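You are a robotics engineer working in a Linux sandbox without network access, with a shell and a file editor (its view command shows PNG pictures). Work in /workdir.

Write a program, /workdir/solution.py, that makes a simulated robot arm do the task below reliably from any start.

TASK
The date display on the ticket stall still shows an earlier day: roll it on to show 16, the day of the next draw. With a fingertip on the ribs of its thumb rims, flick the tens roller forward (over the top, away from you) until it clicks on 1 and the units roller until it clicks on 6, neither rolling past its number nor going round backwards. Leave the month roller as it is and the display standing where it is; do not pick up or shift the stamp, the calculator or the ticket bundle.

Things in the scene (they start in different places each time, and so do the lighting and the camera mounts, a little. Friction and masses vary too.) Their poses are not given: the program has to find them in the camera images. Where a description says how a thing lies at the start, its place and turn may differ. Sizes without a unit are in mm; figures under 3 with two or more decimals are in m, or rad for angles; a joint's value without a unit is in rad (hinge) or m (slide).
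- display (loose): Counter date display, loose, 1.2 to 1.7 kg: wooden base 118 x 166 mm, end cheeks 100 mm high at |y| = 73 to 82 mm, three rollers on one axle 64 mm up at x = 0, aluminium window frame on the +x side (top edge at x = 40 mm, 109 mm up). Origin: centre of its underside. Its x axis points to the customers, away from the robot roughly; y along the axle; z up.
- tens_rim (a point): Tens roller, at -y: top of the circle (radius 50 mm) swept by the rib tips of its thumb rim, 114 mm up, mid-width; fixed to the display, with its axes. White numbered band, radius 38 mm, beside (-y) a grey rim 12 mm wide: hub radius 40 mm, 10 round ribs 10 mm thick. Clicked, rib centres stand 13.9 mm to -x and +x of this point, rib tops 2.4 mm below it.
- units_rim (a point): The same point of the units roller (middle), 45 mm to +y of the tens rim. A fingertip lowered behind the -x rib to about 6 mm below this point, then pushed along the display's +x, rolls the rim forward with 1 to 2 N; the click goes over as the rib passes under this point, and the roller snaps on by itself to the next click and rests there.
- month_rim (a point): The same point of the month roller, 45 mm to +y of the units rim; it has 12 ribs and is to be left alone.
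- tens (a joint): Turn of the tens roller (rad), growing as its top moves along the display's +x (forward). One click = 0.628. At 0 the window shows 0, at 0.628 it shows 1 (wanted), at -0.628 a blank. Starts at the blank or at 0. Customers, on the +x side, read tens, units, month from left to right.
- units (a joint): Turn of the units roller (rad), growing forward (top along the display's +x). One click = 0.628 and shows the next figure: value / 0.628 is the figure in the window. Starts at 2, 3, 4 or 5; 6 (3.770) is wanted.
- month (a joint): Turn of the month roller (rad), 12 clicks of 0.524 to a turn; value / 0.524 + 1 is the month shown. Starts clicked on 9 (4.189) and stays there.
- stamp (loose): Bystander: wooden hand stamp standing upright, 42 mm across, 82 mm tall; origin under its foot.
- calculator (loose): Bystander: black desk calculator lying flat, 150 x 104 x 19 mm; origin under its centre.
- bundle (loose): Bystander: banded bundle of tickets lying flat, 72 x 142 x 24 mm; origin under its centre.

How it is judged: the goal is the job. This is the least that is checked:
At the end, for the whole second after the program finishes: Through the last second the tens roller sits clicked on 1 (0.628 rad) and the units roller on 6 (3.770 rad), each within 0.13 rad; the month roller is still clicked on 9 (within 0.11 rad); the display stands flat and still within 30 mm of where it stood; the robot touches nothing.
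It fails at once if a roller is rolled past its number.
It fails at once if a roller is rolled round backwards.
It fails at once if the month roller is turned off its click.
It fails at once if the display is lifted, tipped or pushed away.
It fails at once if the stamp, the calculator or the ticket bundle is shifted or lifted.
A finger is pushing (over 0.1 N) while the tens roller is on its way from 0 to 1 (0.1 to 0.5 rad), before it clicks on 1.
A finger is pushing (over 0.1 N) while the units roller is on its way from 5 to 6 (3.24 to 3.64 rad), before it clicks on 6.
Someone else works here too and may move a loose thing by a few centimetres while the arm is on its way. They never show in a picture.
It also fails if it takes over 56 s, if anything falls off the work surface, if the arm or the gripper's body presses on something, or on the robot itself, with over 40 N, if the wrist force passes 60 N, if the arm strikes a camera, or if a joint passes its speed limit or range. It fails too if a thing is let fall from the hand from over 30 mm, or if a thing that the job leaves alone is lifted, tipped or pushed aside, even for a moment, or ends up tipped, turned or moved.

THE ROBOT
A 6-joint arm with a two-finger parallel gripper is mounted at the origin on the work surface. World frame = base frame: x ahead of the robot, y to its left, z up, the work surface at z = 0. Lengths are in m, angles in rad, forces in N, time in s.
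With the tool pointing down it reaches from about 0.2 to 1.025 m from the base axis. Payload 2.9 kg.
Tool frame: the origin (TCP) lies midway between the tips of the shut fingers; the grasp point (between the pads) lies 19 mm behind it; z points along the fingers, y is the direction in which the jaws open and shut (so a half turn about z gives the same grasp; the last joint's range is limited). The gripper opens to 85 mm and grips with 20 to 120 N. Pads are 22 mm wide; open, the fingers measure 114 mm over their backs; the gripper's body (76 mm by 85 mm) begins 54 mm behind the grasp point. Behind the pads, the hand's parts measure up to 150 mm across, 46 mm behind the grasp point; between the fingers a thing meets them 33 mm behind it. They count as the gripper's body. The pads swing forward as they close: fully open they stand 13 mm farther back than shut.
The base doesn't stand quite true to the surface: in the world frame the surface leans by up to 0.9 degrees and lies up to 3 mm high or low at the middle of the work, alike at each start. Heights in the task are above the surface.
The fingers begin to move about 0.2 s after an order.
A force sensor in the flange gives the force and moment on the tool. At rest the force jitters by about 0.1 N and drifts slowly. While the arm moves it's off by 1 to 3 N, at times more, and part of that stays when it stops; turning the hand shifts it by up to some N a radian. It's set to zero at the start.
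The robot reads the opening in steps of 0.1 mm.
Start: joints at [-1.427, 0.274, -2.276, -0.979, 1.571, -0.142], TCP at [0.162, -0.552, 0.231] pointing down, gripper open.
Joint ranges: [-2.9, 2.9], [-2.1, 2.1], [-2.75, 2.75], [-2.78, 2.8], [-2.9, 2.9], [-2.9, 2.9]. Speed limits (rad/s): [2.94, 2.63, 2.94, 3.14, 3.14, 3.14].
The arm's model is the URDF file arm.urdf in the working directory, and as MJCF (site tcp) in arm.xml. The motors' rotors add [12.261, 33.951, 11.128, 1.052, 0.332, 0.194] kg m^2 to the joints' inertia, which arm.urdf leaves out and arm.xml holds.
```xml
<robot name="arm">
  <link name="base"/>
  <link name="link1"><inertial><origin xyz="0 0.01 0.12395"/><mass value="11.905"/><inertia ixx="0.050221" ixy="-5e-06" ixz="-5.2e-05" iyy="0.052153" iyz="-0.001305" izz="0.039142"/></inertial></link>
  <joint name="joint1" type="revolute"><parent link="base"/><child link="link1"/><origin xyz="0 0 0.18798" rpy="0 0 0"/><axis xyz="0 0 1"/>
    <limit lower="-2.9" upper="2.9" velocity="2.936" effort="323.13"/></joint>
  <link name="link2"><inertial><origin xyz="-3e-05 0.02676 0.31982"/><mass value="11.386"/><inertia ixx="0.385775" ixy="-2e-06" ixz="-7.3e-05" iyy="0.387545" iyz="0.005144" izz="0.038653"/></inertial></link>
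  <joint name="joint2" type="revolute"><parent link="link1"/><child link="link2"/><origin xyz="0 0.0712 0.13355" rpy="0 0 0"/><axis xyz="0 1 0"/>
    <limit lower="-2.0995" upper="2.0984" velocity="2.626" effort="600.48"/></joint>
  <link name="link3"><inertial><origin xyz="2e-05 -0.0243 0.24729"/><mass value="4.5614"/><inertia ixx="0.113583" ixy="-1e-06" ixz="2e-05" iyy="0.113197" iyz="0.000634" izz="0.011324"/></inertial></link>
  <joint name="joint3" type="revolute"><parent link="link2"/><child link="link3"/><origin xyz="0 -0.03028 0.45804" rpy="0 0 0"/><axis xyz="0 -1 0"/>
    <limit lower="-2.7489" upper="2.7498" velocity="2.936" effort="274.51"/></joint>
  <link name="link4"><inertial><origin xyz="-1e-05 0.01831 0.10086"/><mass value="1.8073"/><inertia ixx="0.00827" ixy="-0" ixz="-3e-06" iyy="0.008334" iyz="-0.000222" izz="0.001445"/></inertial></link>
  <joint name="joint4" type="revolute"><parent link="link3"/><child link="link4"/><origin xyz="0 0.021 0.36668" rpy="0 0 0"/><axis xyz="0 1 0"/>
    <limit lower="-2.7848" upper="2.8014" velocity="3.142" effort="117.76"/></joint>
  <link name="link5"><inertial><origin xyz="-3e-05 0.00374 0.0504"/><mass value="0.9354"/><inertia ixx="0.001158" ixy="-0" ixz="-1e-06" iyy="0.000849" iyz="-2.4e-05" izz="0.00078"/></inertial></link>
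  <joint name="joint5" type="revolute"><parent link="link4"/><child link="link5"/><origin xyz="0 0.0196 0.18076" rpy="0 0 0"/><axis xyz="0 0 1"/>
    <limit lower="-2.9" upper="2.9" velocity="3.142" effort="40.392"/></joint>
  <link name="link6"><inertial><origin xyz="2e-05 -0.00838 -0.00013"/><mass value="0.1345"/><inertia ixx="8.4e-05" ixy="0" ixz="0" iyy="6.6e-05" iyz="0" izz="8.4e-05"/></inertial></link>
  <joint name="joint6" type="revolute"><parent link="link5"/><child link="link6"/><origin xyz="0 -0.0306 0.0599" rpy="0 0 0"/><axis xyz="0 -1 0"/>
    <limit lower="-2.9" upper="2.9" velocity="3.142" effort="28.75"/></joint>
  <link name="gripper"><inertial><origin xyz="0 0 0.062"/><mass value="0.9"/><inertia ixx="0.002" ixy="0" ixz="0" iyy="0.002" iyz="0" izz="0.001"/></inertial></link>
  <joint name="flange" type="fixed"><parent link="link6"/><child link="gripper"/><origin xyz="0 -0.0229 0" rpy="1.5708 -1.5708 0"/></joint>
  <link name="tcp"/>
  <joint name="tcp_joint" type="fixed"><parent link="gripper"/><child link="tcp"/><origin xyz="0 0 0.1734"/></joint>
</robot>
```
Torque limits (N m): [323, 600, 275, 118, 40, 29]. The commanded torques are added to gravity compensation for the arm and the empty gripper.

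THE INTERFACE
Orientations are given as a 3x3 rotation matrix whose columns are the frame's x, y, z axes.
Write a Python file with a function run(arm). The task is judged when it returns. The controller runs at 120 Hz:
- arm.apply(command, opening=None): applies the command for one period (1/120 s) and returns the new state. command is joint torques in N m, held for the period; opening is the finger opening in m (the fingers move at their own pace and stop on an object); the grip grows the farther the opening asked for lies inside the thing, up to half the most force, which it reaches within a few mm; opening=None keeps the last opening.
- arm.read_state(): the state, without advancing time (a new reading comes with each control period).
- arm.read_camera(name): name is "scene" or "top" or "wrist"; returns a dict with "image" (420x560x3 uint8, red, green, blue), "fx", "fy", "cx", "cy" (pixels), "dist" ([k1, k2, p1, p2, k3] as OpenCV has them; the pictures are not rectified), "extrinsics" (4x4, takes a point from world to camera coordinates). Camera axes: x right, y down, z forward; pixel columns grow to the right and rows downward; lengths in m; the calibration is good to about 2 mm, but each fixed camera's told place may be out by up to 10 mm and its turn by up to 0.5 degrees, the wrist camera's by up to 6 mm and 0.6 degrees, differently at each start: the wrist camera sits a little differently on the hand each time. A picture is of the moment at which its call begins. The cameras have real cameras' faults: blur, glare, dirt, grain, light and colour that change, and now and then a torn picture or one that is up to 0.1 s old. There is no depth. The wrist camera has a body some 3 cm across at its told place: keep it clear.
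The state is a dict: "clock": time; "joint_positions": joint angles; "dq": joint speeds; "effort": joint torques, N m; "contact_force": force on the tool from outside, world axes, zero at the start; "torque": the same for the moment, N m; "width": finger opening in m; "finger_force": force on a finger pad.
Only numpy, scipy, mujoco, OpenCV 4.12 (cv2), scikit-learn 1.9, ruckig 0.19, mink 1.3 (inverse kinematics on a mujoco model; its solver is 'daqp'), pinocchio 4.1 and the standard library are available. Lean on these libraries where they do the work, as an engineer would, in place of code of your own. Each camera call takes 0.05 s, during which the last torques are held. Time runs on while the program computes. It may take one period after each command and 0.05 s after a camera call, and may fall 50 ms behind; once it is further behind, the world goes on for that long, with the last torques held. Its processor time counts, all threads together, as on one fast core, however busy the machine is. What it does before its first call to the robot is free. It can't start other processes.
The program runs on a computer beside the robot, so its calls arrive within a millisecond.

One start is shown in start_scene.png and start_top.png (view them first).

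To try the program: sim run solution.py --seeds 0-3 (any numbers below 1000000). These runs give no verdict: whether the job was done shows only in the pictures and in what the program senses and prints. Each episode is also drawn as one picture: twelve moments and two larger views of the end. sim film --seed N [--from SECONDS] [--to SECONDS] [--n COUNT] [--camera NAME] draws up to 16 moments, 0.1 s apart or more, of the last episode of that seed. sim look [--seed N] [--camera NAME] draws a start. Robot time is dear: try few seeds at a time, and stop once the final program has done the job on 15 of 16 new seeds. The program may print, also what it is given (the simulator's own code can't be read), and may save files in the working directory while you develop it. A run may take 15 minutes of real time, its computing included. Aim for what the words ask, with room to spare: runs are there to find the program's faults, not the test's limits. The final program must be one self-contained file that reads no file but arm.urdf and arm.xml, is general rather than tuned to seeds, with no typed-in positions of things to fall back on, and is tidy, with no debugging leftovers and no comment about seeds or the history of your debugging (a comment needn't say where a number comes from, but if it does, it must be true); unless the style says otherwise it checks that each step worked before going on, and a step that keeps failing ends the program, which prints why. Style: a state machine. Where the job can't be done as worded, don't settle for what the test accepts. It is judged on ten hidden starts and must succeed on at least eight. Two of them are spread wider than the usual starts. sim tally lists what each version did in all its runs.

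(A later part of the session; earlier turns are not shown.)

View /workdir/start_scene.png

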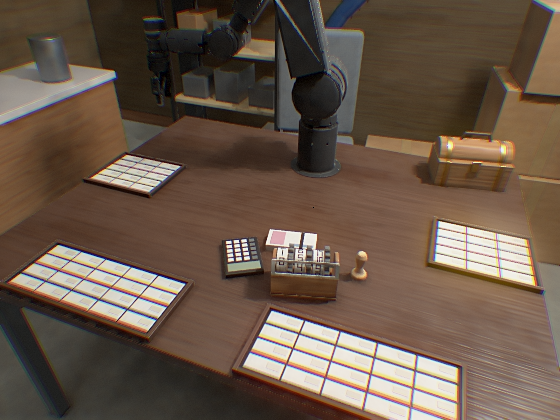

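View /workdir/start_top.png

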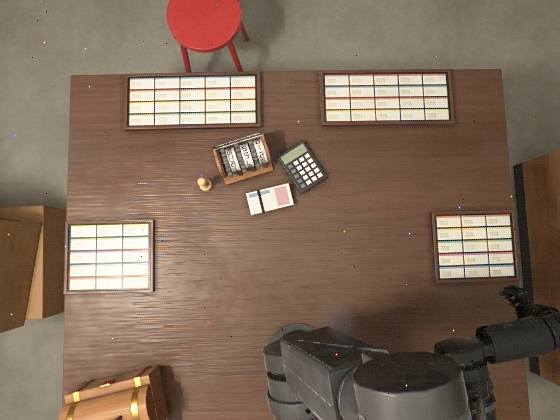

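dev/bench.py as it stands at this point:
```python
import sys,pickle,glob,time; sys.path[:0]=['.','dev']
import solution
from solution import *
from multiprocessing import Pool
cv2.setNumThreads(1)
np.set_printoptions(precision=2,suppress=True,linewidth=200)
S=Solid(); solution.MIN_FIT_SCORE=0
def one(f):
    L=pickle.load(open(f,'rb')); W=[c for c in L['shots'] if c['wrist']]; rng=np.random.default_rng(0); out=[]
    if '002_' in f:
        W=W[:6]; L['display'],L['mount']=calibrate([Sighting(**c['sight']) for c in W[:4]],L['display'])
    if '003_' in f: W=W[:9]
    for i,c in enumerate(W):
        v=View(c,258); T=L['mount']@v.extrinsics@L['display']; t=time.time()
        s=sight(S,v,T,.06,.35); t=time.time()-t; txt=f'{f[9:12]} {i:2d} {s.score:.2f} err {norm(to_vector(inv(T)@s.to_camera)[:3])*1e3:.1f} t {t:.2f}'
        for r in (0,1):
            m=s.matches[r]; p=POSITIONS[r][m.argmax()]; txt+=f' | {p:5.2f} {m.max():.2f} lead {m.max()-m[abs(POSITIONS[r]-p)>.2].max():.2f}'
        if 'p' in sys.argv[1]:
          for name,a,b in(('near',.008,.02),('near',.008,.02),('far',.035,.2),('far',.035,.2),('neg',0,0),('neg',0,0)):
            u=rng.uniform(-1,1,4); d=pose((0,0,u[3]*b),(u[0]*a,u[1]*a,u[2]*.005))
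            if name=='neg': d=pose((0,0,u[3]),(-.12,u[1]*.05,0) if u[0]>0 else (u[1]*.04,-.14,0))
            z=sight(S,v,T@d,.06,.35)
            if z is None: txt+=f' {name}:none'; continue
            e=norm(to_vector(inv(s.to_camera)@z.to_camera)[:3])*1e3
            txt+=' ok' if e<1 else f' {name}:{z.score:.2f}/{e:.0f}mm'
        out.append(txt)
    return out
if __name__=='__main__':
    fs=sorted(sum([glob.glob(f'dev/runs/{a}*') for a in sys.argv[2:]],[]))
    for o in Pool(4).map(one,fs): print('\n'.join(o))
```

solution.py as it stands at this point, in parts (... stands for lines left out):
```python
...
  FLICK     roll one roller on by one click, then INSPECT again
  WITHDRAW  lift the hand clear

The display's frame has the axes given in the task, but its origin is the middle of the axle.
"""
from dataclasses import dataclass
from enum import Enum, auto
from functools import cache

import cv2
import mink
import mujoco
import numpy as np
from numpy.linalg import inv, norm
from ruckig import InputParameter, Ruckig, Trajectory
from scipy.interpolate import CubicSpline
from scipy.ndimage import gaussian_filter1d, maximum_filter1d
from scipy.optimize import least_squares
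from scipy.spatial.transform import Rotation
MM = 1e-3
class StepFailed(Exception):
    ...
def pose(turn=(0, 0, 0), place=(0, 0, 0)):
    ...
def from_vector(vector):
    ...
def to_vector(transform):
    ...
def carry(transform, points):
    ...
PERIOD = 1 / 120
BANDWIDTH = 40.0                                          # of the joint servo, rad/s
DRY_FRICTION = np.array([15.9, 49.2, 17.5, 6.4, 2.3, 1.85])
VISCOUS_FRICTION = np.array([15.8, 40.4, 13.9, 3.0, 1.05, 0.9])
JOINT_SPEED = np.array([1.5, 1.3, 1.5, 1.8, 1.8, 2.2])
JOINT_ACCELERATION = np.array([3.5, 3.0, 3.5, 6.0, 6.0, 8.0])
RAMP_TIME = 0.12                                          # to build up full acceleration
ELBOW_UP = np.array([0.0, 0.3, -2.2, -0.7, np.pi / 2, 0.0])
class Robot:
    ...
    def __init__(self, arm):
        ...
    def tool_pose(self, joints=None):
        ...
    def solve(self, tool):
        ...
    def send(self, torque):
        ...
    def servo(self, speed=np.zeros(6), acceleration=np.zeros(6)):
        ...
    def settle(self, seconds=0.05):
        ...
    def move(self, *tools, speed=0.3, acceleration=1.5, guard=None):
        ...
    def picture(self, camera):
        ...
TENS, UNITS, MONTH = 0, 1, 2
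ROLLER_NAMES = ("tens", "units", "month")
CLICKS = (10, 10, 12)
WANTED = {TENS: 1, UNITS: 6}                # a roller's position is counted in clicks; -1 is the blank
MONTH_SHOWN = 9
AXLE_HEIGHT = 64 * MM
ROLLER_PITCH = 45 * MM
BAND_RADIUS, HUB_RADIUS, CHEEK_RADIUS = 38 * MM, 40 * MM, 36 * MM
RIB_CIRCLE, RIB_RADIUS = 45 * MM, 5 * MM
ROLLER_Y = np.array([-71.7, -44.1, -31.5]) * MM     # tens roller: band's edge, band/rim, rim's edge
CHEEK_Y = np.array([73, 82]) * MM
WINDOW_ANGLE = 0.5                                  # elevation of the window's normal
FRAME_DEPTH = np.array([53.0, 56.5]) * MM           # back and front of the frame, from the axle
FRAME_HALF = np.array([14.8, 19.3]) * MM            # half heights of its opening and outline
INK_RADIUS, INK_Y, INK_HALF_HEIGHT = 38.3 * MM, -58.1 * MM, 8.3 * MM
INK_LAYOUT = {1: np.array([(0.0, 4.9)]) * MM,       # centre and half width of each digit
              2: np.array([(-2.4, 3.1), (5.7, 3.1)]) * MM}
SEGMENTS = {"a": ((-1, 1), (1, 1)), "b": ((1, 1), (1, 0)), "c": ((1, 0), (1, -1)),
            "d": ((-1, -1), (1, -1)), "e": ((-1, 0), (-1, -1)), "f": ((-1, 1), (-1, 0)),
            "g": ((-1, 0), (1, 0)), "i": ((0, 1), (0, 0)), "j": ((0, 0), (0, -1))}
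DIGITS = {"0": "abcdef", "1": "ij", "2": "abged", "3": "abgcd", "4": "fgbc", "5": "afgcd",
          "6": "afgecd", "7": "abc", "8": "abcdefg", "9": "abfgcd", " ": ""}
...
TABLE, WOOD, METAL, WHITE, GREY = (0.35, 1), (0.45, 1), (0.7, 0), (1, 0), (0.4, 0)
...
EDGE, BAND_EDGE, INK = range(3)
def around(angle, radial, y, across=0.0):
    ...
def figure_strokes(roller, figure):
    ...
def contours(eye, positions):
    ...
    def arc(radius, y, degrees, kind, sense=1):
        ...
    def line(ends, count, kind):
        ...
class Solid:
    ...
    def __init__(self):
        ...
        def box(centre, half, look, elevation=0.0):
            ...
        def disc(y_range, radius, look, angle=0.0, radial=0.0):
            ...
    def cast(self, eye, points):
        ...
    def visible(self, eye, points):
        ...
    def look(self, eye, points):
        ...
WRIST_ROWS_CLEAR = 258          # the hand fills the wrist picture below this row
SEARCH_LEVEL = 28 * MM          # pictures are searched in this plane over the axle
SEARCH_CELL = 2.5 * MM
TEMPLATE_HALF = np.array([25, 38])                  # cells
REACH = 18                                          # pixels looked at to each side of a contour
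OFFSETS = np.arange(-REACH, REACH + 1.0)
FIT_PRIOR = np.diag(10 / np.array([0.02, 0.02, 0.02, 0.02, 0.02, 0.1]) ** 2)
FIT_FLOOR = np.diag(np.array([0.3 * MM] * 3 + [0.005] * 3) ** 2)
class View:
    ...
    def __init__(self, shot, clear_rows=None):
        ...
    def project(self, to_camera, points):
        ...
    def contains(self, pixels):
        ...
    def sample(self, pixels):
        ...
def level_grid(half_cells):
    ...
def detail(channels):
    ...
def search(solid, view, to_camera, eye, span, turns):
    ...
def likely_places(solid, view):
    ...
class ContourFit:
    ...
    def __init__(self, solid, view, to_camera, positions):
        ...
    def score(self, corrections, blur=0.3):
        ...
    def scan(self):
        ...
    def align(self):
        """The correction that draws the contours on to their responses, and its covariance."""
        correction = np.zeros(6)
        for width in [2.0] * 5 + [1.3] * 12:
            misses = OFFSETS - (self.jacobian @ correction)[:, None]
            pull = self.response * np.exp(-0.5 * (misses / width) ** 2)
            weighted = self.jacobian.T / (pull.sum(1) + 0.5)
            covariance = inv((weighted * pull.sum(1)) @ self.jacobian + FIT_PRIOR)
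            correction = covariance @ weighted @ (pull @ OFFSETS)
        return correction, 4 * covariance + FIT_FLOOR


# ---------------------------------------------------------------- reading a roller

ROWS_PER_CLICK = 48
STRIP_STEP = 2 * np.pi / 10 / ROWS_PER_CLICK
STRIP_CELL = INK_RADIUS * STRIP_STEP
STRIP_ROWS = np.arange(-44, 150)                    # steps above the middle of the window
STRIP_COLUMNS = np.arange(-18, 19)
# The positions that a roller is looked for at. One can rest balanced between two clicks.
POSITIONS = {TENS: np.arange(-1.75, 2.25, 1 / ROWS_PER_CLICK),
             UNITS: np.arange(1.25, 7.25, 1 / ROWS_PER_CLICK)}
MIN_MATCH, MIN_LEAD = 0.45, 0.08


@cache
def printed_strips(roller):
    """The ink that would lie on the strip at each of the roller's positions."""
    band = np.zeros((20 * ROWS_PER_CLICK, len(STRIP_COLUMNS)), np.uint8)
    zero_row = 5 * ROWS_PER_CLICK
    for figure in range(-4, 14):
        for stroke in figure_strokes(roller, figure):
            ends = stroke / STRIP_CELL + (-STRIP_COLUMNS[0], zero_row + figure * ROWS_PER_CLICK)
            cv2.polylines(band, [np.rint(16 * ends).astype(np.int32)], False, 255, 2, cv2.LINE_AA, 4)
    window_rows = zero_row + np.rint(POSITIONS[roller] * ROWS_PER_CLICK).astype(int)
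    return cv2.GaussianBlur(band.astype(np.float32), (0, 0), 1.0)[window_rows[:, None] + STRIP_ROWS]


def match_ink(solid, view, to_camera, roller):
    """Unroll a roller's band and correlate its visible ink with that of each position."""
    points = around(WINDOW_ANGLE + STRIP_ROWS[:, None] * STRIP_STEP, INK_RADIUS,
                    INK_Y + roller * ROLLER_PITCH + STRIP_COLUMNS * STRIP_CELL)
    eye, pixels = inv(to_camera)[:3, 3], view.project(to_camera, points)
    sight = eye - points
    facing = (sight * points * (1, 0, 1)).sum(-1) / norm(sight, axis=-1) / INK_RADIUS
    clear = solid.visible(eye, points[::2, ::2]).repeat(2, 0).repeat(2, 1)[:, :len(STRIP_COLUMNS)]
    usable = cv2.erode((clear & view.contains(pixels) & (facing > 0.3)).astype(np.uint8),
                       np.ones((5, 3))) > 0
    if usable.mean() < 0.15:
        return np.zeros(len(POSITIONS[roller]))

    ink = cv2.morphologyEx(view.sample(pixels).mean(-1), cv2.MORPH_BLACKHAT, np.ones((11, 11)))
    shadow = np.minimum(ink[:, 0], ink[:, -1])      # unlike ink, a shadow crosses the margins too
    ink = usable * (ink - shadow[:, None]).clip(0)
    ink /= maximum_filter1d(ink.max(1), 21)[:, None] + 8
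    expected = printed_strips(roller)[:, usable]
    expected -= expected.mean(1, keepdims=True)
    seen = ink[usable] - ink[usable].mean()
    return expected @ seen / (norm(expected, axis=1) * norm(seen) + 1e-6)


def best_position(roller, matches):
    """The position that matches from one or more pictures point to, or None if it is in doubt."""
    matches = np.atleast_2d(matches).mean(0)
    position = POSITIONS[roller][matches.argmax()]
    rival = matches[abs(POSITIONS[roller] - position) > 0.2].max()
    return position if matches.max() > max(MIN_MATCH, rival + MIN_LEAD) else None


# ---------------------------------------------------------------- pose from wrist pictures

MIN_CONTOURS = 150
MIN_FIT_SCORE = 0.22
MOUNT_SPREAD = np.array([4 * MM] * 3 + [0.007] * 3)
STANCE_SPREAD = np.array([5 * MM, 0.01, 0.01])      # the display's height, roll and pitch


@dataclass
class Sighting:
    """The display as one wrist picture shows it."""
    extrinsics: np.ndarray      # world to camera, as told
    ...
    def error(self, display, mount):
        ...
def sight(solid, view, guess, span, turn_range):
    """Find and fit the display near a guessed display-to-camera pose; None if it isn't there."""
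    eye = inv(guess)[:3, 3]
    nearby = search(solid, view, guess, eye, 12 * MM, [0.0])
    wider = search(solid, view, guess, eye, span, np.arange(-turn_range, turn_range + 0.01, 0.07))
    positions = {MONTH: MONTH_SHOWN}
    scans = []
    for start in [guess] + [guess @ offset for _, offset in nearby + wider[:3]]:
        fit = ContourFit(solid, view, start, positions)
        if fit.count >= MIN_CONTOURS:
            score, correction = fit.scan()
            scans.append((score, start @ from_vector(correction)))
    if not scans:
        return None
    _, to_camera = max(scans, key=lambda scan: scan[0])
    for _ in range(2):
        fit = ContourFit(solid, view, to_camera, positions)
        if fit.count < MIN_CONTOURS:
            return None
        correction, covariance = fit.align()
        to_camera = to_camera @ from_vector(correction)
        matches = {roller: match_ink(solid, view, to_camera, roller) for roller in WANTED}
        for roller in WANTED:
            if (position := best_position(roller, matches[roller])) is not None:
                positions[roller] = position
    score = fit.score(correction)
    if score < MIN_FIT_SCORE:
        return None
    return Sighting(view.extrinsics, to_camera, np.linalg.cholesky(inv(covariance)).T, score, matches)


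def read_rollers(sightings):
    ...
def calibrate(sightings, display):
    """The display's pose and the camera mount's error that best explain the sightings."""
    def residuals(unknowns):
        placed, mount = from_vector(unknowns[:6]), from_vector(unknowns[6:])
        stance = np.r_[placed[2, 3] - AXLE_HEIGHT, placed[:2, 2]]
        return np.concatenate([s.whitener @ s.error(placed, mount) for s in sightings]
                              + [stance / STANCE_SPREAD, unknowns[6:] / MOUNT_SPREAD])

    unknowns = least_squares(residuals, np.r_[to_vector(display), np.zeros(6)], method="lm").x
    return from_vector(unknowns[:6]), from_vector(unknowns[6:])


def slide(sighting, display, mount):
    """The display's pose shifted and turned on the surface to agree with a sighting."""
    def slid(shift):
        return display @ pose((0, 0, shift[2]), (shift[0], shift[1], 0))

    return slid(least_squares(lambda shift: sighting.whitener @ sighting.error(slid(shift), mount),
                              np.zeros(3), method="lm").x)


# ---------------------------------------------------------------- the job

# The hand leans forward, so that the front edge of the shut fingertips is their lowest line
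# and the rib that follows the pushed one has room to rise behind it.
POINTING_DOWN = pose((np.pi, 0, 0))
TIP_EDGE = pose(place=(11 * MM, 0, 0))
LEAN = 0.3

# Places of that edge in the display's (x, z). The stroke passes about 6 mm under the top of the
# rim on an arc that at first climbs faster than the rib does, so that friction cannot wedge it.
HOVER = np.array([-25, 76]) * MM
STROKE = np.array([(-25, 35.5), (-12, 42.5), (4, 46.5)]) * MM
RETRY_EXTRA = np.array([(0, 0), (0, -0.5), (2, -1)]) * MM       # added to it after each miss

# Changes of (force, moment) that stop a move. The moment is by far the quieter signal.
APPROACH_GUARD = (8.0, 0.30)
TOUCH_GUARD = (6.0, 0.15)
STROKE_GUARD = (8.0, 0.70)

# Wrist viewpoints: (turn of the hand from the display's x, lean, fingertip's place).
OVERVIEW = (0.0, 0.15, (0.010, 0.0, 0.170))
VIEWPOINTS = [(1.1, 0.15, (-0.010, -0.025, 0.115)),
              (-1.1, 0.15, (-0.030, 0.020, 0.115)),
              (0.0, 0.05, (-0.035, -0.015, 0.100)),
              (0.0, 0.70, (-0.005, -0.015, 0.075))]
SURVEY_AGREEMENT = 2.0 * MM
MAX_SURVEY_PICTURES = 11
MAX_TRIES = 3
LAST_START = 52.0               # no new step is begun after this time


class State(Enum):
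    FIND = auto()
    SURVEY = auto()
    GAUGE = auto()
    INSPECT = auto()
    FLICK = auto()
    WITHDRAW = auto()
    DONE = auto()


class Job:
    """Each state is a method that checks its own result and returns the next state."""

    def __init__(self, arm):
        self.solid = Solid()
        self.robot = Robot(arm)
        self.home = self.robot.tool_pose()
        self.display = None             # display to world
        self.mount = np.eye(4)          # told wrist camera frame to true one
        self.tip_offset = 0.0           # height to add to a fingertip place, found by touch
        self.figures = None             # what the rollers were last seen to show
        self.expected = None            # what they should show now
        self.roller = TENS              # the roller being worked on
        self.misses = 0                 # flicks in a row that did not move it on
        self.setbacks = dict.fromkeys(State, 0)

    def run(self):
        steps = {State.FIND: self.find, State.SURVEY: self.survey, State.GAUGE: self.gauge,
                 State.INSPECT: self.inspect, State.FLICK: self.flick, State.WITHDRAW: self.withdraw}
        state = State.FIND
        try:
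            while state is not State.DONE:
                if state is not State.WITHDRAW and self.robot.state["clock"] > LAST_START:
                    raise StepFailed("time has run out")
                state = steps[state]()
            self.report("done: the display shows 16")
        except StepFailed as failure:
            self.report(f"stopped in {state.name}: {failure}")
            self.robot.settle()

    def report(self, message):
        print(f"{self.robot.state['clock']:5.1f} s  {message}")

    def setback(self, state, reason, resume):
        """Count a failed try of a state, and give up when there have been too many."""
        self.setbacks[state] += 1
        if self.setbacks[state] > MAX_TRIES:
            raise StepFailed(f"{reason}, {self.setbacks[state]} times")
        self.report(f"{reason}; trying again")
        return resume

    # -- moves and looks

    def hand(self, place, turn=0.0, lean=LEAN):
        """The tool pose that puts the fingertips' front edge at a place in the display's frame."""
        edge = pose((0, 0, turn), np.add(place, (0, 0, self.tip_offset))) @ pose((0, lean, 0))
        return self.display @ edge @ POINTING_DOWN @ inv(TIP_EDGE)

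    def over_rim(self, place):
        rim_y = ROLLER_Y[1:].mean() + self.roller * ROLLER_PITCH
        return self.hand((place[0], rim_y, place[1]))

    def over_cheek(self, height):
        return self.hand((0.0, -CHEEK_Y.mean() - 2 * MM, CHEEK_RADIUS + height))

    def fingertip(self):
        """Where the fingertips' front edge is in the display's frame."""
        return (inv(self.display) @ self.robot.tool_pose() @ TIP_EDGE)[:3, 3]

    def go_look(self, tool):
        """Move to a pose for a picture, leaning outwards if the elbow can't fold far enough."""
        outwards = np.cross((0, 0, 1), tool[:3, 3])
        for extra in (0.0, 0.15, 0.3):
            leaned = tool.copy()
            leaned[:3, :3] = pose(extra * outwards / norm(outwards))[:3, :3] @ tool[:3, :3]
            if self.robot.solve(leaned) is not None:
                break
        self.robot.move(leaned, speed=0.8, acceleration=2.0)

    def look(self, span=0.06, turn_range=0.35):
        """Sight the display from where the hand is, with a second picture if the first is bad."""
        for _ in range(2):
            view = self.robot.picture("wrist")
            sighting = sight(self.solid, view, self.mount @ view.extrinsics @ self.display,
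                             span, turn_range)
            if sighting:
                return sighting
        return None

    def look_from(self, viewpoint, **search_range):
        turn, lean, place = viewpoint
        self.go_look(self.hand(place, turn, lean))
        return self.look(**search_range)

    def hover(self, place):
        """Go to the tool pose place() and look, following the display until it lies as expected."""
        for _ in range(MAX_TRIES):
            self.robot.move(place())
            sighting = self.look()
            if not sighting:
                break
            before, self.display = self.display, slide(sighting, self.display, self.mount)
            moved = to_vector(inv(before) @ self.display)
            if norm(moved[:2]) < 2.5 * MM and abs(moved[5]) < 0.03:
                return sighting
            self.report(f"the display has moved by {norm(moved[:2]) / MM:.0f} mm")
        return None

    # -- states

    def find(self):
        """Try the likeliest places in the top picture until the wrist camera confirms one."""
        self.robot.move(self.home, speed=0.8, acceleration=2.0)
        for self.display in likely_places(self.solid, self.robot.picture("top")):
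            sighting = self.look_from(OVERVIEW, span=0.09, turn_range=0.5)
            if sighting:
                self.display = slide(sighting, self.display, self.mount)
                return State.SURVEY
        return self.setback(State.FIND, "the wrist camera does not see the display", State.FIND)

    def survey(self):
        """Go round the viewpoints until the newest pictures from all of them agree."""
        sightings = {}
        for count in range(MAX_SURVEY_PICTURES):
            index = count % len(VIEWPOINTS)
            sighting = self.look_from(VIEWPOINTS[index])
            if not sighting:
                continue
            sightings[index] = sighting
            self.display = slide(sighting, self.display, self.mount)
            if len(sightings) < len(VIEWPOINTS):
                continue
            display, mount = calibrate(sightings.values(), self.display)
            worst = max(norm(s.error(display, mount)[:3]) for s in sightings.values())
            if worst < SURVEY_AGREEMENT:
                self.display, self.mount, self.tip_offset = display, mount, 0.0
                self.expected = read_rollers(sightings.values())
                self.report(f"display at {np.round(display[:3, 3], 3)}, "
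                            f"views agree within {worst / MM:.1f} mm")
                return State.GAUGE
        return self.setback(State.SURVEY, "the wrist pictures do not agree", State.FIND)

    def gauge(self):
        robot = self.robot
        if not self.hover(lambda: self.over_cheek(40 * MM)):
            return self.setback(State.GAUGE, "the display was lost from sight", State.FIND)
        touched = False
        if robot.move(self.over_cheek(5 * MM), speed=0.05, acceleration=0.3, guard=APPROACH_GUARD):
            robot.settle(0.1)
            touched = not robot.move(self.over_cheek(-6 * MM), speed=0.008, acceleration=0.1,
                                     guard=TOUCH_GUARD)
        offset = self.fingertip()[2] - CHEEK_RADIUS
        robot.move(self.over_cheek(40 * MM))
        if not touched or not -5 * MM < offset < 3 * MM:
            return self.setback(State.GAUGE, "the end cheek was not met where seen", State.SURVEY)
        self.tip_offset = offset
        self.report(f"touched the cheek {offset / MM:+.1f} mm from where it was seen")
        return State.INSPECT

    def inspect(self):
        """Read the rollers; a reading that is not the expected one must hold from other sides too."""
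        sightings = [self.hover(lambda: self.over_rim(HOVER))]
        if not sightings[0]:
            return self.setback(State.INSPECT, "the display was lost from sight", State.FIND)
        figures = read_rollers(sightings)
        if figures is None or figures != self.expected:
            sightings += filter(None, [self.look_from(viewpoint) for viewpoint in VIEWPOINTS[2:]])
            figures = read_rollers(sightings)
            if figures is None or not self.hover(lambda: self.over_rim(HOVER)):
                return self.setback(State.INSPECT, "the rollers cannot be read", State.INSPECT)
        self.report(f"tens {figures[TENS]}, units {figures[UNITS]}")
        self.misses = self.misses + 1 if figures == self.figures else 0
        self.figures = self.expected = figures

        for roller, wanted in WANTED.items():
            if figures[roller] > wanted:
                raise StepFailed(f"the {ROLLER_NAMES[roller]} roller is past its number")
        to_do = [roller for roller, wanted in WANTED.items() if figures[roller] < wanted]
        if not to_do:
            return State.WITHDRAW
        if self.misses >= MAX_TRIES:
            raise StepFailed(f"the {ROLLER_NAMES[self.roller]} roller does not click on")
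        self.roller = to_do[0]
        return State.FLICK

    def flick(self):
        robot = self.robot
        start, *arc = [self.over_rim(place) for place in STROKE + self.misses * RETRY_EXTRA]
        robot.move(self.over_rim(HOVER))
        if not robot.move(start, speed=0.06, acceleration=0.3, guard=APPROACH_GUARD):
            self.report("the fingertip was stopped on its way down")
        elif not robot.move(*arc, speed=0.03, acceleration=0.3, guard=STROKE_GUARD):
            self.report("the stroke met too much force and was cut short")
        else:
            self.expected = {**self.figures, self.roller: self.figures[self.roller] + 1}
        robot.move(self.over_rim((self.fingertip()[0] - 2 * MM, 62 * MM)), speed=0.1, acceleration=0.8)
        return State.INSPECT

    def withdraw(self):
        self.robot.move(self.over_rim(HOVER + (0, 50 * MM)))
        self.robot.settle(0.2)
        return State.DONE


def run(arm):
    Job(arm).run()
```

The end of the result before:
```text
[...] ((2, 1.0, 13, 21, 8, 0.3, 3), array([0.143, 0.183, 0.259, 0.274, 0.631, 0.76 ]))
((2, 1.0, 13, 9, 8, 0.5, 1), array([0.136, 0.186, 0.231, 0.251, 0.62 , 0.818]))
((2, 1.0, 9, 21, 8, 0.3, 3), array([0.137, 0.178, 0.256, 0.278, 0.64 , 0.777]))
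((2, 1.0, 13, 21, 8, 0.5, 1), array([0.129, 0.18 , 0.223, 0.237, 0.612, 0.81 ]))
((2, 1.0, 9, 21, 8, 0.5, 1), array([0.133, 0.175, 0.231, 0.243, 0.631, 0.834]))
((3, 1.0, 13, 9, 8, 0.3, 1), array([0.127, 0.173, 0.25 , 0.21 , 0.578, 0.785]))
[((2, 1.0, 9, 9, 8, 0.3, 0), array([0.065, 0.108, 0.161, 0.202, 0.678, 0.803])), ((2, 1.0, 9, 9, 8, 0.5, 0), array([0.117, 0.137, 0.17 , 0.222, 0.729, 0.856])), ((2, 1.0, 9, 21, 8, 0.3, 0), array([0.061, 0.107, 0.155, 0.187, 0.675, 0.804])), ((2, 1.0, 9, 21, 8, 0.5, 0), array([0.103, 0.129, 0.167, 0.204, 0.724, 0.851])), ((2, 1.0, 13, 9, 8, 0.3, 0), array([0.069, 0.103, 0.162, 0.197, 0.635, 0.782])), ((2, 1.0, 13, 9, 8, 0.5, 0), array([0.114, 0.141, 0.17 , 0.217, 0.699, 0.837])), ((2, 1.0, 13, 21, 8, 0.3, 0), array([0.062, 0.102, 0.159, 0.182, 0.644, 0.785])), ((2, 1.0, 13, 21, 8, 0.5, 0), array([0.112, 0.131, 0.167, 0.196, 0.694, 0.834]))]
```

```bash
cd /workdir; python3 - <<'E'
s=open('solution.py').read()
def rep(a,b):
    global s
    assert s.count(a)==1,a
    s=s.replace(a,b)
def between(a,b,new):
    global s
    i=s.index(a); j=s.index(b,i); s=s[:i]+new+s[j:]
rep("False, 255, 2, cv2.LINE_AA","False, 255, 3, cv2.LINE_AA")
rep("(facing > 0.3)","(facing > 0.45)")
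between("    ink /= maximum_filter1d(ink.max(1), 21)","def best_position",'''    ink /= maximum_filter1d(ink.max(1), 11)[:, None] + 8
    return distinctive(printed_strips(roller), usable) @ distinctive(ink, usable)


''')
rep('''def match_ink(''','''def distinctive(strips, usable):
    """Strips as unit vectors, with the long bars that most figures share played down."""
    strips = usable * (strips - 0.5 * strips.mean(-1, keepdims=True))
    column_means = strips.sum(-2, keepdims=True) / np.maximum(usable.sum(0), 1)
    vectors = (strips - column_means.astype(np.float32))[..., usable]
    return vectors / (norm(vectors, axis=-1, keepdims=True) + 1e-6)


def match_ink(''')
rep("MIN_MATCH, MIN_LEAD = 0.45, 0.08","MIN_MATCH, MIN_LEAD = 0.45, 0.10")
rep("    if score < MIN_FIT_SCORE:\n","    if score < MIN_FIT_SCORE or min(match.max() for match in matches.values()) < MIN_FIT_INK:\n")
rep("MIN_FIT_SCORE = 0.22\n","MIN_FIT_SCORE, MIN_FIT_INK = 0.18, 0.35\n")
rep("STANCE_SPREAD =","MAX_MOUNT_ERROR = 9 * MM\nMAX_DISAGREEMENT = 2 * MM\nSTANCE_SPREAD =")
rep("SURVEY_AGREEMENT = 2.0 * MM\nMAX_SURVEY_PICTURES = 11\n","")
rep('''    """The display's pose and the camera mount's error that best explain the sightings."""''','''    """The display's pose and the camera mount's error that explain the sightings, if any do."""''')
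rep('''    return from_vector(unknowns[:6]), from_vector(unknowns[6:])
''','''    display, mount = from_vector(unknowns[:6]), from_vector(unknowns[6:])
    disagreement = max(norm(s.error(display, mount)[:3]) for s in sightings)
    if disagreement > MAX_DISAGREEMENT or abs(mount[:3, 3]).max() > MAX_MOUNT_ERROR:
        return None
    return display, mount
''')
between("    def survey(self):","    def gauge(self):",'''    def survey(self):
        """Go round the viewpoints until their newest pictures agree; at last, all but one will do."""
        newest = {}
        for viewpoint in 2 * VIEWPOINTS:
            sighting = self.look_from(viewpoint)
            if sighting:
                newest[viewpoint] = sighting
                self.display = slide(sighting, self.display, self.mount)
            if len(newest) == len(VIEWPOINTS) and self.adopt(newest.values()):
                return State.GAUGE
        if any(map(self.adopt, combinations(newest.values(), len(VIEWPOINTS) - 1))):
            return State.GAUGE
        return self.setback(State.SURVEY, "the wrist pictures do not agree", State.FIND)

''')
rep('''    # -- states
''','''    def adopt(self, sightings):
        """Take the display's pose, the mount and a first reading from sightings, if they agree."""
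        calibration = calibrate(sightings, self.display)
        if calibration:
            self.display, self.mount = calibration
            self.tip_offset, self.expected = 0.0, read_rollers(sightings)
            self.report(f"the middle of the axle is at {np.round(self.display[:3, 3], 3)}")
        return calibration is not None

    # -- states
''')
rep("from functools import cache\n","from functools import cache\nfrom itertools import combinations\n")
between("    def inspect(self):","    def withdraw(self):",'''    def inspect(self):
        """Read the rollers; a reading that is not the expected one must hold from other sides too."""
        sightings = [self.hover(lambda: self.over_rim(HOVER))]
        if not sightings[0]:
            return self.setback(State.INSPECT, "the display was lost from sight", State.FIND)
        positions = read_rollers(sightings)
        if not same_positions(positions, self.expected):
            sightings += filter(None, [self.look_from(viewpoint) for viewpoint in VIEWPOINTS[2:]])
            positions = read_rollers(sightings)
            if positions is None or not self.hover(lambda: self.over_rim(HOVER)):
                return self.setback(State.INSPECT, "the rollers cannot be read", State.INSPECT)
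        self.report(f"tens at {positions[TENS]:.2f}, units at {positions[UNITS]:.2f}")
        if not same_positions(positions, self.positions):
            self.strokes = 0
        self.positions = self.expected = positions

        for roller, wanted in WANTED.items():
            if positions[roller] > wanted + ON_CLICK:
                raise StepFailed(f"the {ROLLER_NAMES[roller]} roller is past its number")
        to_do = [roller for roller, wanted in WANTED.items() if positions[roller] < wanted - ON_CLICK]
        if not to_do:
            return State.WITHDRAW
        self.roller = to_do[0]
        if self.strokes >= MAX_TRIES:
            raise StepFailed(f"the {ROLLER_NAMES[self.roller]} roller does not click on")
        return State.FLICK

    def flick(self):
        robot = self.robot
        last_click, beyond = divmod(self.positions[self.roller] + ON_CLICK, 1)
        start, *arc = stroke_places(beyond - ON_CLICK, self.strokes)
        robot.move(self.over_rim((start[0], HOVER[1])))
        done = (robot.move(self.over_rim(start), speed=0.06, acceleration=0.3, guard=APPROACH_GUARD)
                and robot.move(*map(self.over_rim, arc), speed=0.03, acceleration=0.3, guard=STROKE_GUARD))
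        robot.move(self.over_rim((self.fingertip()[0] - 2 * MM, CLEAR_OF_RIBS)), speed=0.1, acceleration=0.8)
        if not done:
            return self.setback(State.FLICK, "the fingertip met too much force", State.INSPECT)
        self.strokes += 1
        self.expected = self.positions.copy()
        self.expected[self.roller] = last_click + 1
        return State.INSPECT

''')
between("        self.figures = None","        self.setbacks",'''        self.positions = None           # of the tens and units rollers, as last read
        self.expected = None            # what they should be now
        self.roller = TENS              # the roller being worked on
        self.strokes = 0                # made since a roller last moved on
''')
rep('''                if state is not State.WITHDRAW and self.robot.state["clock"] > LAST_START:
                    raise StepFailed("time has run out")
''','')
rep('''        for _ in range(2):
            view = self.robot.picture("wrist")
''','''        for _ in range(2):
            if self.robot.state["clock"] > LAST_LOOK:
                raise StepFailed("time has run out")
            view = self.robot.picture("wrist")
''')
rep("LAST_START = 52.0               # no new step is begun after this time","ON_CLICK = 0.15                 # positions this close, in clicks, count as the same\nLAST_LOOK = 52.0                # every step looks, so none is begun after this time")
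between("STROKE = np.array","# Changes of (force",'''CLEAR_OF_RIBS = 62 * MM
STROKE_ARC = CubicSpline(np.array([-25, -12, 4]) * MM, np.array([35.5, 42.5, 46.5]) * MM)
RUN_UP = 11 * MM                # from where the edge is lowered to the middle of the rib
RETRY_LONGER, RETRY_DEEPER = 2 * MM, 0.7 * MM

''')
rep('''class State(Enum):''','''def stroke_places(beyond_click, misses):
    """Start, middle and end of the stroke for a roller that rests some way beyond its click."""
    rib_x = RIB_CIRCLE * np.sin((np.clip(beyond_click, 0, 0.7) - 0.5) * 2 * np.pi / 10)
    x = np.linspace(rib_x - RUN_UP, STROKE_ARC.x[-1] + misses * RETRY_LONGER, 3)
    return np.c_[x, STROKE_ARC(x) - misses * RETRY_DEEPER]


def same_positions(first, second):
    return first is not None and second is not None and abs(first - second).max() < ON_CLICK


class State(Enum):''')
open('solution.py','w').write(s)
b=open('dev/bench.py').read()
b=b.replace("solution.MIN_FIT_SCORE=0","solution.MIN_FIT_SCORE=0; solution.MIN_FIT_INK=-1").replace("{z.score:.2f}/{e:.0f}mm","{z.score:.2f}/ink{min(m.max() for m in z.matches.values()):.2f}")
open('dev/bench.py','w').write(b)
E
OMP_NUM_THREADS=1 python3 dev/bench.py p 00
cat > dev/reach.py <<'E'
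import sys; sys.path[:0]=['.','dev']
from solution import *
from multiprocessing import Pool
class Fake:
    def __init__(s): s.st=dict(clock=0.,joint_positions=np.array([-1.427,0.274,-2.276,-0.979,1.571,-0.142]),dq=np.zeros(6),contact_force=np.zeros(3),torque=np.zeros(3))
    def read_state(s): return s.st
def one(a):
    r,az,rel=a; f=Fake(); j=Job(f); rb=j.robot; Q=[]
    def servo(*a): f.st['joint_positions']=rb.target.copy(); f.st['clock']+=PERIOD; Q.append(rb.target.copy())
    rb.servo=servo; rb.send=lambda t:None
    j.display=pose((0,0,az+rel),(r*np.cos(az),r*np.sin(az),.064)); j.look=lambda **k:None
    try:
        j.look_from(OVERVIEW)
        for v in VIEWPOINTS*2: j.look_from(v)
        rb.move(j.over_cheek(.04)); rb.move(j.over_rim(HOVER))
        for v in VIEWPOINTS[2:]: j.look_from(v)
        rb.move(j.over_rim(HOVER)); j.roller=1; rb.move(j.over_rim(HOVER)); j.look_from(VIEWPOINTS[0])
        low=min(carry(rb.tool_pose(q),[[.011,0,0],[-.011,0,0]])[:,2].min() for q in Q[::4])
        for j.roller in (0,1):
            rb.move(j.over_rim(HOVER))
            for p in stroke_places(0,0): rb.move(j.over_rim(p))
        rb.move(j.over_cheek(-.005)); j.withdraw(); rb.move(j.home)
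    except StepFailed as e: return a,str(e),len(Q)
    Q=np.array(Q); return a,round(low*1e3),np.round(abs(Q).max(0),2).tolist(),round(f.st['clock'],1)
for o in Pool(4).map(one,[(r,az,rel) for r in(.36,.39,.42,.6,.8) for az in(-.6,.6) for rel in(-1.,-.5,0,.5,1.)]): print(o)
E
OMP_NUM_THREADS=1 python3 dev/reach.py
```

```text
000  0 0.35 err 1.2 t 0.33 |  0.08 0.51 lead 0.31 |  4.06 0.47 lead 0.21 ok ok ok ok neg:0.13/ink0.22 neg:0.18/ink0.25
000  1 0.45 err 0.6 t 0.29 |  0.02 0.68 lead 0.42 |  4.02 0.67 lead 0.34 ok ok ok ok neg:0.11/ink0.00 neg:0.22/ink0.00
000  2 0.43 err 0.5 t 0.31 | -0.00 0.81 lead 0.49 |  4.02 0.75 lead 0.43 ok ok ok ok neg:0.08/ink0.00 neg:0.10/ink0.00
000  3 0.43 err 0.4 t 0.34 |  0.02 0.82 lead 0.51 |  4.02 0.70 lead 0.32 ok ok ok ok neg:0.14/ink0.07 neg:0.15/ink0.09
000  4 0.27 err 0.5 t 0.30 |  0.02 0.76 lead 0.30 |  4.02 0.68 lead 0.26 ok ok ok ok neg:0.12/ink0.20 neg:0.09/ink0.11
000  5 0.40 err 0.5 t 0.34 |  0.02 0.78 lead 0.52 |  4.02 0.71 lead 0.25 ok ok ok ok neg:0.12/ink0.16 neg:0.12/ink0.34
000  6 0.41 err 0.4 t 0.31 |  1.00 0.75 lead 0.35 |  4.02 0.71 lead 0.24 ok ok ok ok neg:0.16/ink0.19 neg:0.12/ink0.15
000  7 0.41 err 0.2 t 0.29 |  1.02 0.77 lead 0.42 |  5.02 0.72 lead 0.24 ok ok ok ok neg:0.14/ink0.20 neg:0.13/ink0.22
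000  8 0.42 err 0.1 t 0.26 |  1.02 0.77 lead 0.43 |  6.02 0.70 lead 0.29 ok ok ok ok neg:0.24/ink0.00 neg:0.25/ink0.00
001  0 0.40 err 0.7 t 0.37 | -0.96 0.78 lead 0.43 |  3.04 0.76 lead 0.24 ok ok ok ok neg:0.10/ink0.26 neg:0.16/ink0.27
001  1 0.48 err 0.6 t 0.33 | -0.98 0.83 lead 0.44 |  3.02 0.84 lead 0.22 ok ok ok ok neg:0.13/ink0.14 neg:0.27/ink0.00
001  2 0.48 err 0.7 t 0.35 | -1.00 0.87 lead 0.50 |  3.02 0.87 lead 0.25 ok ok ok ok neg:0.15/ink0.00 neg:0.06/ink0.00
001  3 0.48 err 0.5 t 0.29 | -0.98 0.83 lead 0.49 |  3.02 0.85 lead 0.21 ok ok ok ok neg:0.15/ink0.20 neg:0.15/ink0.18
001  4 0.34 err 0.5 t 0.22 | -0.96 0.82 lead 0.32 |  3.02 0.82 lead 0.29 ok ok ok ok neg:0.15/ink0.24 neg:0.12/ink0.10
001  5 0.43 err 0.5 t 0.34 | -1.00 0.85 lead 0.45 |  3.00 0.84 lead 0.26 ok ok ok ok neg:0.13/ink0.24 neg:0.14/ink0.00
001  6 0.44 err 0.5 t 0.30 | -0.00 0.81 lead 0.52 |  3.00 0.84 lead 0.25 ok ok ok ok neg:0.12/ink0.00 neg:0.14/ink0.11
001  7 0.45 err 0.5 t 0.29 |  1.00 0.87 lead 0.46 |  3.00 0.84 lead 0.26 ok ok ok ok neg:0.17/ink0.16 neg:0.15/ink0.16
001  8 0.44 err 0.2 t 0.33 |  1.00 0.87 lead 0.49 |  4.00 0.89 lead 0.30 ok ok ok ok neg:0.20/ink0.00 neg:0.20/ink0.00
001  9 0.42 err 0.2 t 0.35 |  1.00 0.86 lead 0.49 |  5.00 0.86 lead 0.30 ok ok ok ok neg:0.13/ink0.18 neg:0.14/ink0.00
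001 10 0.43 err 0.2 t 0.34 |  1.00 0.87 lead 0.49 |  6.00 0.84 lead 0.36 ok ok ok ok neg:0.13/ink0.15 neg:0.12/ink0.34
002  0 0.43 err 0.4 t 0.33 | -0.96 0.75 lead 0.38 |  2.04 0.68 lead 0.20 ok ok ok ok neg:0.14/ink0.19 neg:0.17/ink0.16
002  1 0.46 err 0.1 t 0.36 | -0.98 0.72 lead 0.27 |  2.02 0.67 lead 0.20 ok ok ok ok neg:0.15/ink0.00 neg:0.16/ink0.00
002  2 0.52 err 0.6 t 0.37 | -1.00 0.86 lead 0.46 |  2.00 0.71 lead 0.21 ok ok ok ok neg:0.16/ink0.00 neg:0.08/ink0.00
002  3 0.50 err 0.3 t 0.31 | -0.98 0.79 lead 0.43 |  2.02 0.71 lead 0.19 ok ok ok ok neg:0.13/ink0.13 neg:0.14/ink0.10
002  4 0.34 err 1.1 t 0.35 | -0.96 0.83 lead 0.32 |  2.00 0.80 lead 0.47 ok ok ok ok neg:0.14/ink0.21 neg:0.12/ink0.24
002  5 0.34 err 1.1 t 0.32 | -0.96 0.83 lead 0.31 |  2.00 0.80 lead 0.47 ok ok ok ok neg:0.14/ink0.20 neg:0.13/ink0.18
003  0 0.40 err 1.0 t 0.30 | -0.98 0.79 lead 0.28 |  3.60 0.81 lead 0.36 ok ok ok ok neg:0.14/ink0.15 neg:0.16/ink0.18
003  1 0.44 err 0.1 t 0.35 | -1.02 0.83 lead 0.41 |  3.58 0.84 lead 0.27 ok ok ok ok neg:0.11/ink0.00 neg:0.13/ink0.00
003  2 0.42 err 0.6 t 0.33 | -1.04 0.85 lead 0.40 |  3.58 0.89 lead 0.34 ok ok ok ok neg:0.15/ink0.00 neg:0.09/ink0.00
003  3 0.47 err 0.5 t 0.30 | -1.02 0.83 lead 0.35 |  3.56 0.91 lead 0.37 ok ok ok ok neg:0.13/ink0.17 neg:0.10/ink0.15
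003  4 0.34 err 0.3 t 0.29 | -0.96 0.84 lead 0.37 |  3.62 0.83 lead 0.31 ok ok ok ok neg:0.10/ink0.21 neg:0.09/ink0.00
003  5 0.29 err 0.4 t 0.31 | -1.02 0.90 lead 0.38 |  3.58 0.87 lead 0.29 ok ok ok ok neg:0.11/ink0.21 neg:0.11/ink0.00
003  6 0.36 err 0.2 t 0.23 | -1.04 0.81 lead 0.31 |  3.56 0.83 lead 0.30 ok ok ok ok neg:0.11/ink0.18 neg:0.10/ink0.14
003  7 0.36 err 0.4 t 0.31 | -1.02 0.81 lead 0.32 |  3.56 0.87 lead 0.36 ok ok ok ok neg:0.09/ink0.15 neg:0.09/ink0.16
003  8 0.35 err 0.3 t 0.25 | -0.96 0.86 lead 0.35 |  3.62 0.82 lead 0.30 ok ok ok ok neg:0.12/ink0.00 neg:0.11/ink0.00
004  0 0.44 err 0.9 t 0.25 |  0.04 0.69 lead 0.37 |  3.04 0.70 lead 0.19 ok ok ok ok neg:0.18/ink0.24 neg:0.21/ink0.16
004  1 0.50 err 0.5 t 0.26 | -0.00 0.83 lead 0.41 |  3.00 0.85 lead 0.22 ok ok ok ok neg:0.18/ink0.16 neg:0.28/ink0.00
004  2 0.47 err 1.0 t 0.30 | -0.02 0.85 lead 0.49 |  3.00 0.87 lead 0.23 ok ok ok ok neg:0.19/ink0.00 neg:0.12/ink0.11
004  3 0.49 err 0.4 t 0.28 | -0.02 0.84 lead 0.49 |  3.00 0.86 lead 0.24 ok ok ok ok neg:0.16/ink0.19 neg:0.16/ink0.19
004  4 0.37 err 0.3 t 0.26 |  0.02 0.83 lead 0.39 |  3.02 0.84 lead 0.35 ok ok ok ok neg:0.14/ink0.17 neg:0.15/ink0.21
004  5 0.40 err 1.3 t 0.27 | -0.02 0.85 lead 0.50 |  3.00 0.83 lead 0.19 ok ok ok ok neg:0.19/ink0.25 neg:0.16/ink0.00
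004  6 0.45 err 0.7 t 0.29 | -0.00 0.82 lead 0.49 |  3.00 0.80 lead 0.20 ok ok ok ok neg:0.15/ink0.19 neg:0.17/ink0.18
004  7 0.46 err 0.6 t 0.31 |  1.00 0.87 lead 0.44 |  3.00 0.82 lead 0.23 ok ok ok ok neg:0.16/ink0.18 neg:0.18/ink0.34
004  8 0.47 err 0.1 t 0.27 |  1.00 0.86 lead 0.45 |  4.00 0.89 lead 0.30 ok ok ok ok neg:0.20/ink0.00 neg:0.19/ink0.00
004  9 0.44 err 0.3 t 0.26 |  1.00 0.87 lead 0.46 |  5.02 0.87 lead 0.27 ok ok ok ok neg:0.17/ink0.23 neg:0.16/ink0.00
004 10 0.46 err 0.1 t 0.31 |  1.00 0.87 lead 0.45 |  6.00 0.83 lead 0.29 ok ok ok ok neg:0.19/ink0.30 neg:0.15/ink0.33
005  0 0.37 err 1.1 t 0.27 |  0.08 0.73 lead 0.49 |  5.08 0.81 lead 0.24 ok ok ok ok neg:0.10/ink0.26 neg:0.12/ink0.21
005  1 0.47 err 0.4 t 0.27 | -0.00 0.83 lead 0.45 |  5.02 0.86 lead 0.31 ok ok ok ok neg:0.11/ink0.08 neg:0.17/ink0.00
005  2 0.43 err 0.9 t 0.29 | -0.00 0.87 lead 0.49 |  5.02 0.87 lead 0.32 ok ok ok ok neg:0.05/ink0.00 neg:0.05/ink0.00
005  3 0.45 err 0.4 t 0.28 | -0.00 0.86 lead 0.52 |  5.02 0.91 lead 0.34 ok ok ok ok neg:0.12/ink0.14 neg:0.10/ink0.12
005  4 0.26 err 0.5 t 0.28 | -0.00 0.89 lead 0.41 |  5.02 0.93 lead 0.48 ok ok ok ok neg:0.10/ink0.17 neg:0.09/ink0.18
005  5 0.31 err 0.9 t 0.29 | -0.00 0.87 lead 0.49 |  5.02 0.81 lead 0.35 ok ok ok ok neg:0.15/ink0.32 neg:0.15/ink0.32
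005  6 0.37 err 0.6 t 0.28 | -0.00 0.82 lead 0.54 |  5.02 0.91 lead 0.29 ok ok ok ok neg:0.10/ink0.00 neg:0.16/ink0.12
005  7 0.38 err 0.5 t 0.19 |  1.00 0.85 lead 0.48 |  5.02 0.91 lead 0.30 ok ok ok ok neg:0.15/ink0.13 neg:0.14/ink0.20
005  8 0.37 err 0.2 t 0.22 |  1.00 0.85 lead 0.45 |  6.00 0.86 lead 0.31 ok ok ok ok neg:0.18/ink0.00 neg:0.16/ink0.00
((0.36, -0.6, -1.0), 'the hand cannot reach [ 0.218 -0.19   0.143]', 1115)
((0.36, -0.6, -0.5), 'the hand cannot reach [ 0.222 -0.23   0.143]', 1130)
((0.36, -0.6, 0), 'the hand cannot reach [ 0.247 -0.214  0.103]', 1895)
((0.36, -0.6, 0.5), 'the hand cannot reach [ 0.263 -0.193  0.143]', 1590)
((0.36, -0.6, 1.0), 'the hand cannot reach [ 0.279 -0.252  0.143]', 1258)
((0.36, 0.6, -1.0), 'the hand cannot reach [0.256 0.134 0.143]', 1200)
((0.36, 0.6, -0.5), 'the hand cannot reach [0.295 0.123 0.143]', 1218)
((0.36, 0.6, 0), 'the hand cannot reach [0.289 0.152 0.103]', 1987)
((0.36, 0.6, 0.5), 'the hand cannot reach [0.275 0.175 0.143]', 1685)
((0.36, 0.6, 1.0), 'the hand cannot reach [0.336 0.169 0.143]', 1353)
((0.39, -0.6, -1.0), 'the hand cannot reach [ 0.243 -0.207  0.143]', 1103)
((0.39, -0.6, -0.5), 'the hand cannot reach [ 0.272 -0.206  0.103]', 1854)
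((0.39, -0.6, 0), 130, [1.43, 0.38, 2.72, 1.19, 1.65, 1.31], 23.0)
((0.39, -0.6, 0.5), 'the hand cannot reach [ 0.287 -0.21   0.103]', 2200)
((0.39, -0.6, 1.0), 'the hand cannot reach [ 0.286 -0.227  0.143]', 1616)
((0.39, 0.6, -1.0), 'the hand cannot reach [0.281 0.151 0.143]', 1191)
((0.39, 0.6, -0.5), 'the hand cannot reach [0.29  0.179 0.103]', 1945)
((0.39, 0.6, 0), 130, [1.43, 0.38, 2.72, 1.19, 1.65, 1.31], 25.1)
((0.39, 0.6, 0.5), 'the hand cannot reach [0.299 0.192 0.103]', 2295)
((0.39, 0.6, 1.0), 'the hand cannot reach [0.316 0.185 0.143]', 1711)
((0.42, -0.6, -1.0), 'the hand cannot reach [ 0.267 -0.224  0.143]', 1128)
((0.42, -0.6, -0.5), 130, [1.43, 0.36, 2.7, 1.16, 1.7, 1.44], 23.0)
((0.42, -0.6, 0), 130, [1.43, 0.4, 2.74, 1.3, 1.69, 1.3], 23.3)
((0.42, -0.6, 0.5), 130, [1.43, 0.47, 2.73, 1.49, 1.63, 1.81], 23.2)
((0.42, -0.6, 1.0), 132, [1.43, 0.56, 2.74, 1.65, 1.57, 2.3], 23.0)
((0.42, 0.6, -1.0), 'the hand cannot reach [0.306 0.168 0.143]', 1218)
((0.42, 0.6, -0.5), 130, [1.43, 0.36, 2.7, 1.16, 1.7, 1.44], 25.2)
((0.42, 0.6, 0), 130, [1.43, 0.4, 2.74, 1.3, 1.69, 1.3], 25.4)
((0.42, 0.6, 0.5), 130, [1.43, 0.47, 2.73, 1.49, 1.63, 1.81], 25.4)
((0.42, 0.6, 1.0), 132, [1.43, 0.56, 2.74, 1.65, 1.57, 2.3], 25.3)
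((0.6, -0.6, -1.0), 131, [1.43, 0.56, 2.34, 1.25, 2.0, 1.99], 22.8)
((0.6, -0.6, -0.5), 127, [1.43, 0.56, 2.36, 1.14, 1.75, 1.47], 23.5)
((0.6, -0.6, 0), 126, [1.43, 0.59, 2.35, 1.13, 1.69, 1.24], 23.7)
((0.6, -0.6, 0.5), 129, [1.43, 0.63, 2.32, 1.17, 1.63, 1.74], 23.4)
((0.6, -0.6, 1.0), 133, [1.43, 0.69, 2.28, 1.28, 1.57, 2.24], 22.6)
((0.6, 0.6, -1.0), 131, [1.43, 0.56, 2.34, 1.25, 2.0, 1.99], 25.3)
((0.6, 0.6, -0.5), 127, [1.43, 0.56, 2.36, 1.14, 1.75, 1.47], 26.1)
((0.6, 0.6, 0), 126, [1.43, 0.59, 2.35, 1.13, 1.69, 1.24], 26.3)
((0.6, 0.6, 0.5), 129, [1.43, 0.63, 2.32, 1.17, 1.63, 1.74], 26.0)
((0.6, 0.6, 1.0), 133, [1.43, 0.69, 2.28, 1.28, 1.57, 2.24], 25.2)
((0.8, -0.6, -1.0), 133, [1.43, 0.84, 2.28, 0.98, 2.03, 2.02], 23.3)
((0.8, -0.6, -0.5), 130, [1.43, 0.95, 2.28, 0.98, 1.78, 1.51], 24.7)
((0.8, -0.6, 0), 129, [1.43, 1.02, 2.28, 0.98, 1.7, 1.2], 25.2)
((0.8, -0.6, 0.5), 131, [1.43, 0.98, 2.28, 0.98, 1.64, 1.71], 24.5)
((0.8, -0.6, 1.0), 134, [1.43, 0.96, 2.28, 0.98, 1.57, 2.21], 23.2)
((0.8, 0.6, -1.0), 133, [1.43, 0.84, 2.28, 0.98, 2.03, 2.02], 26.1)
((0.8, 0.6, -0.5), 130, [1.43, 0.95, 2.28, 0.98, 1.78, 1.51], 27.4)
((0.8, 0.6, 0), 129, [1.43, 1.02, 2.28, 0.98, 1.7, 1.2], 27.9)
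((0.8, 0.6, 0.5), 131, [1.43, 0.98, 2.28, 0.98, 1.64, 1.71], 27.3)
((0.8, 0.6, 1.0), 134, [1.43, 0.96, 2.28, 0.98, 1.57, 2.21], 26.0)
```

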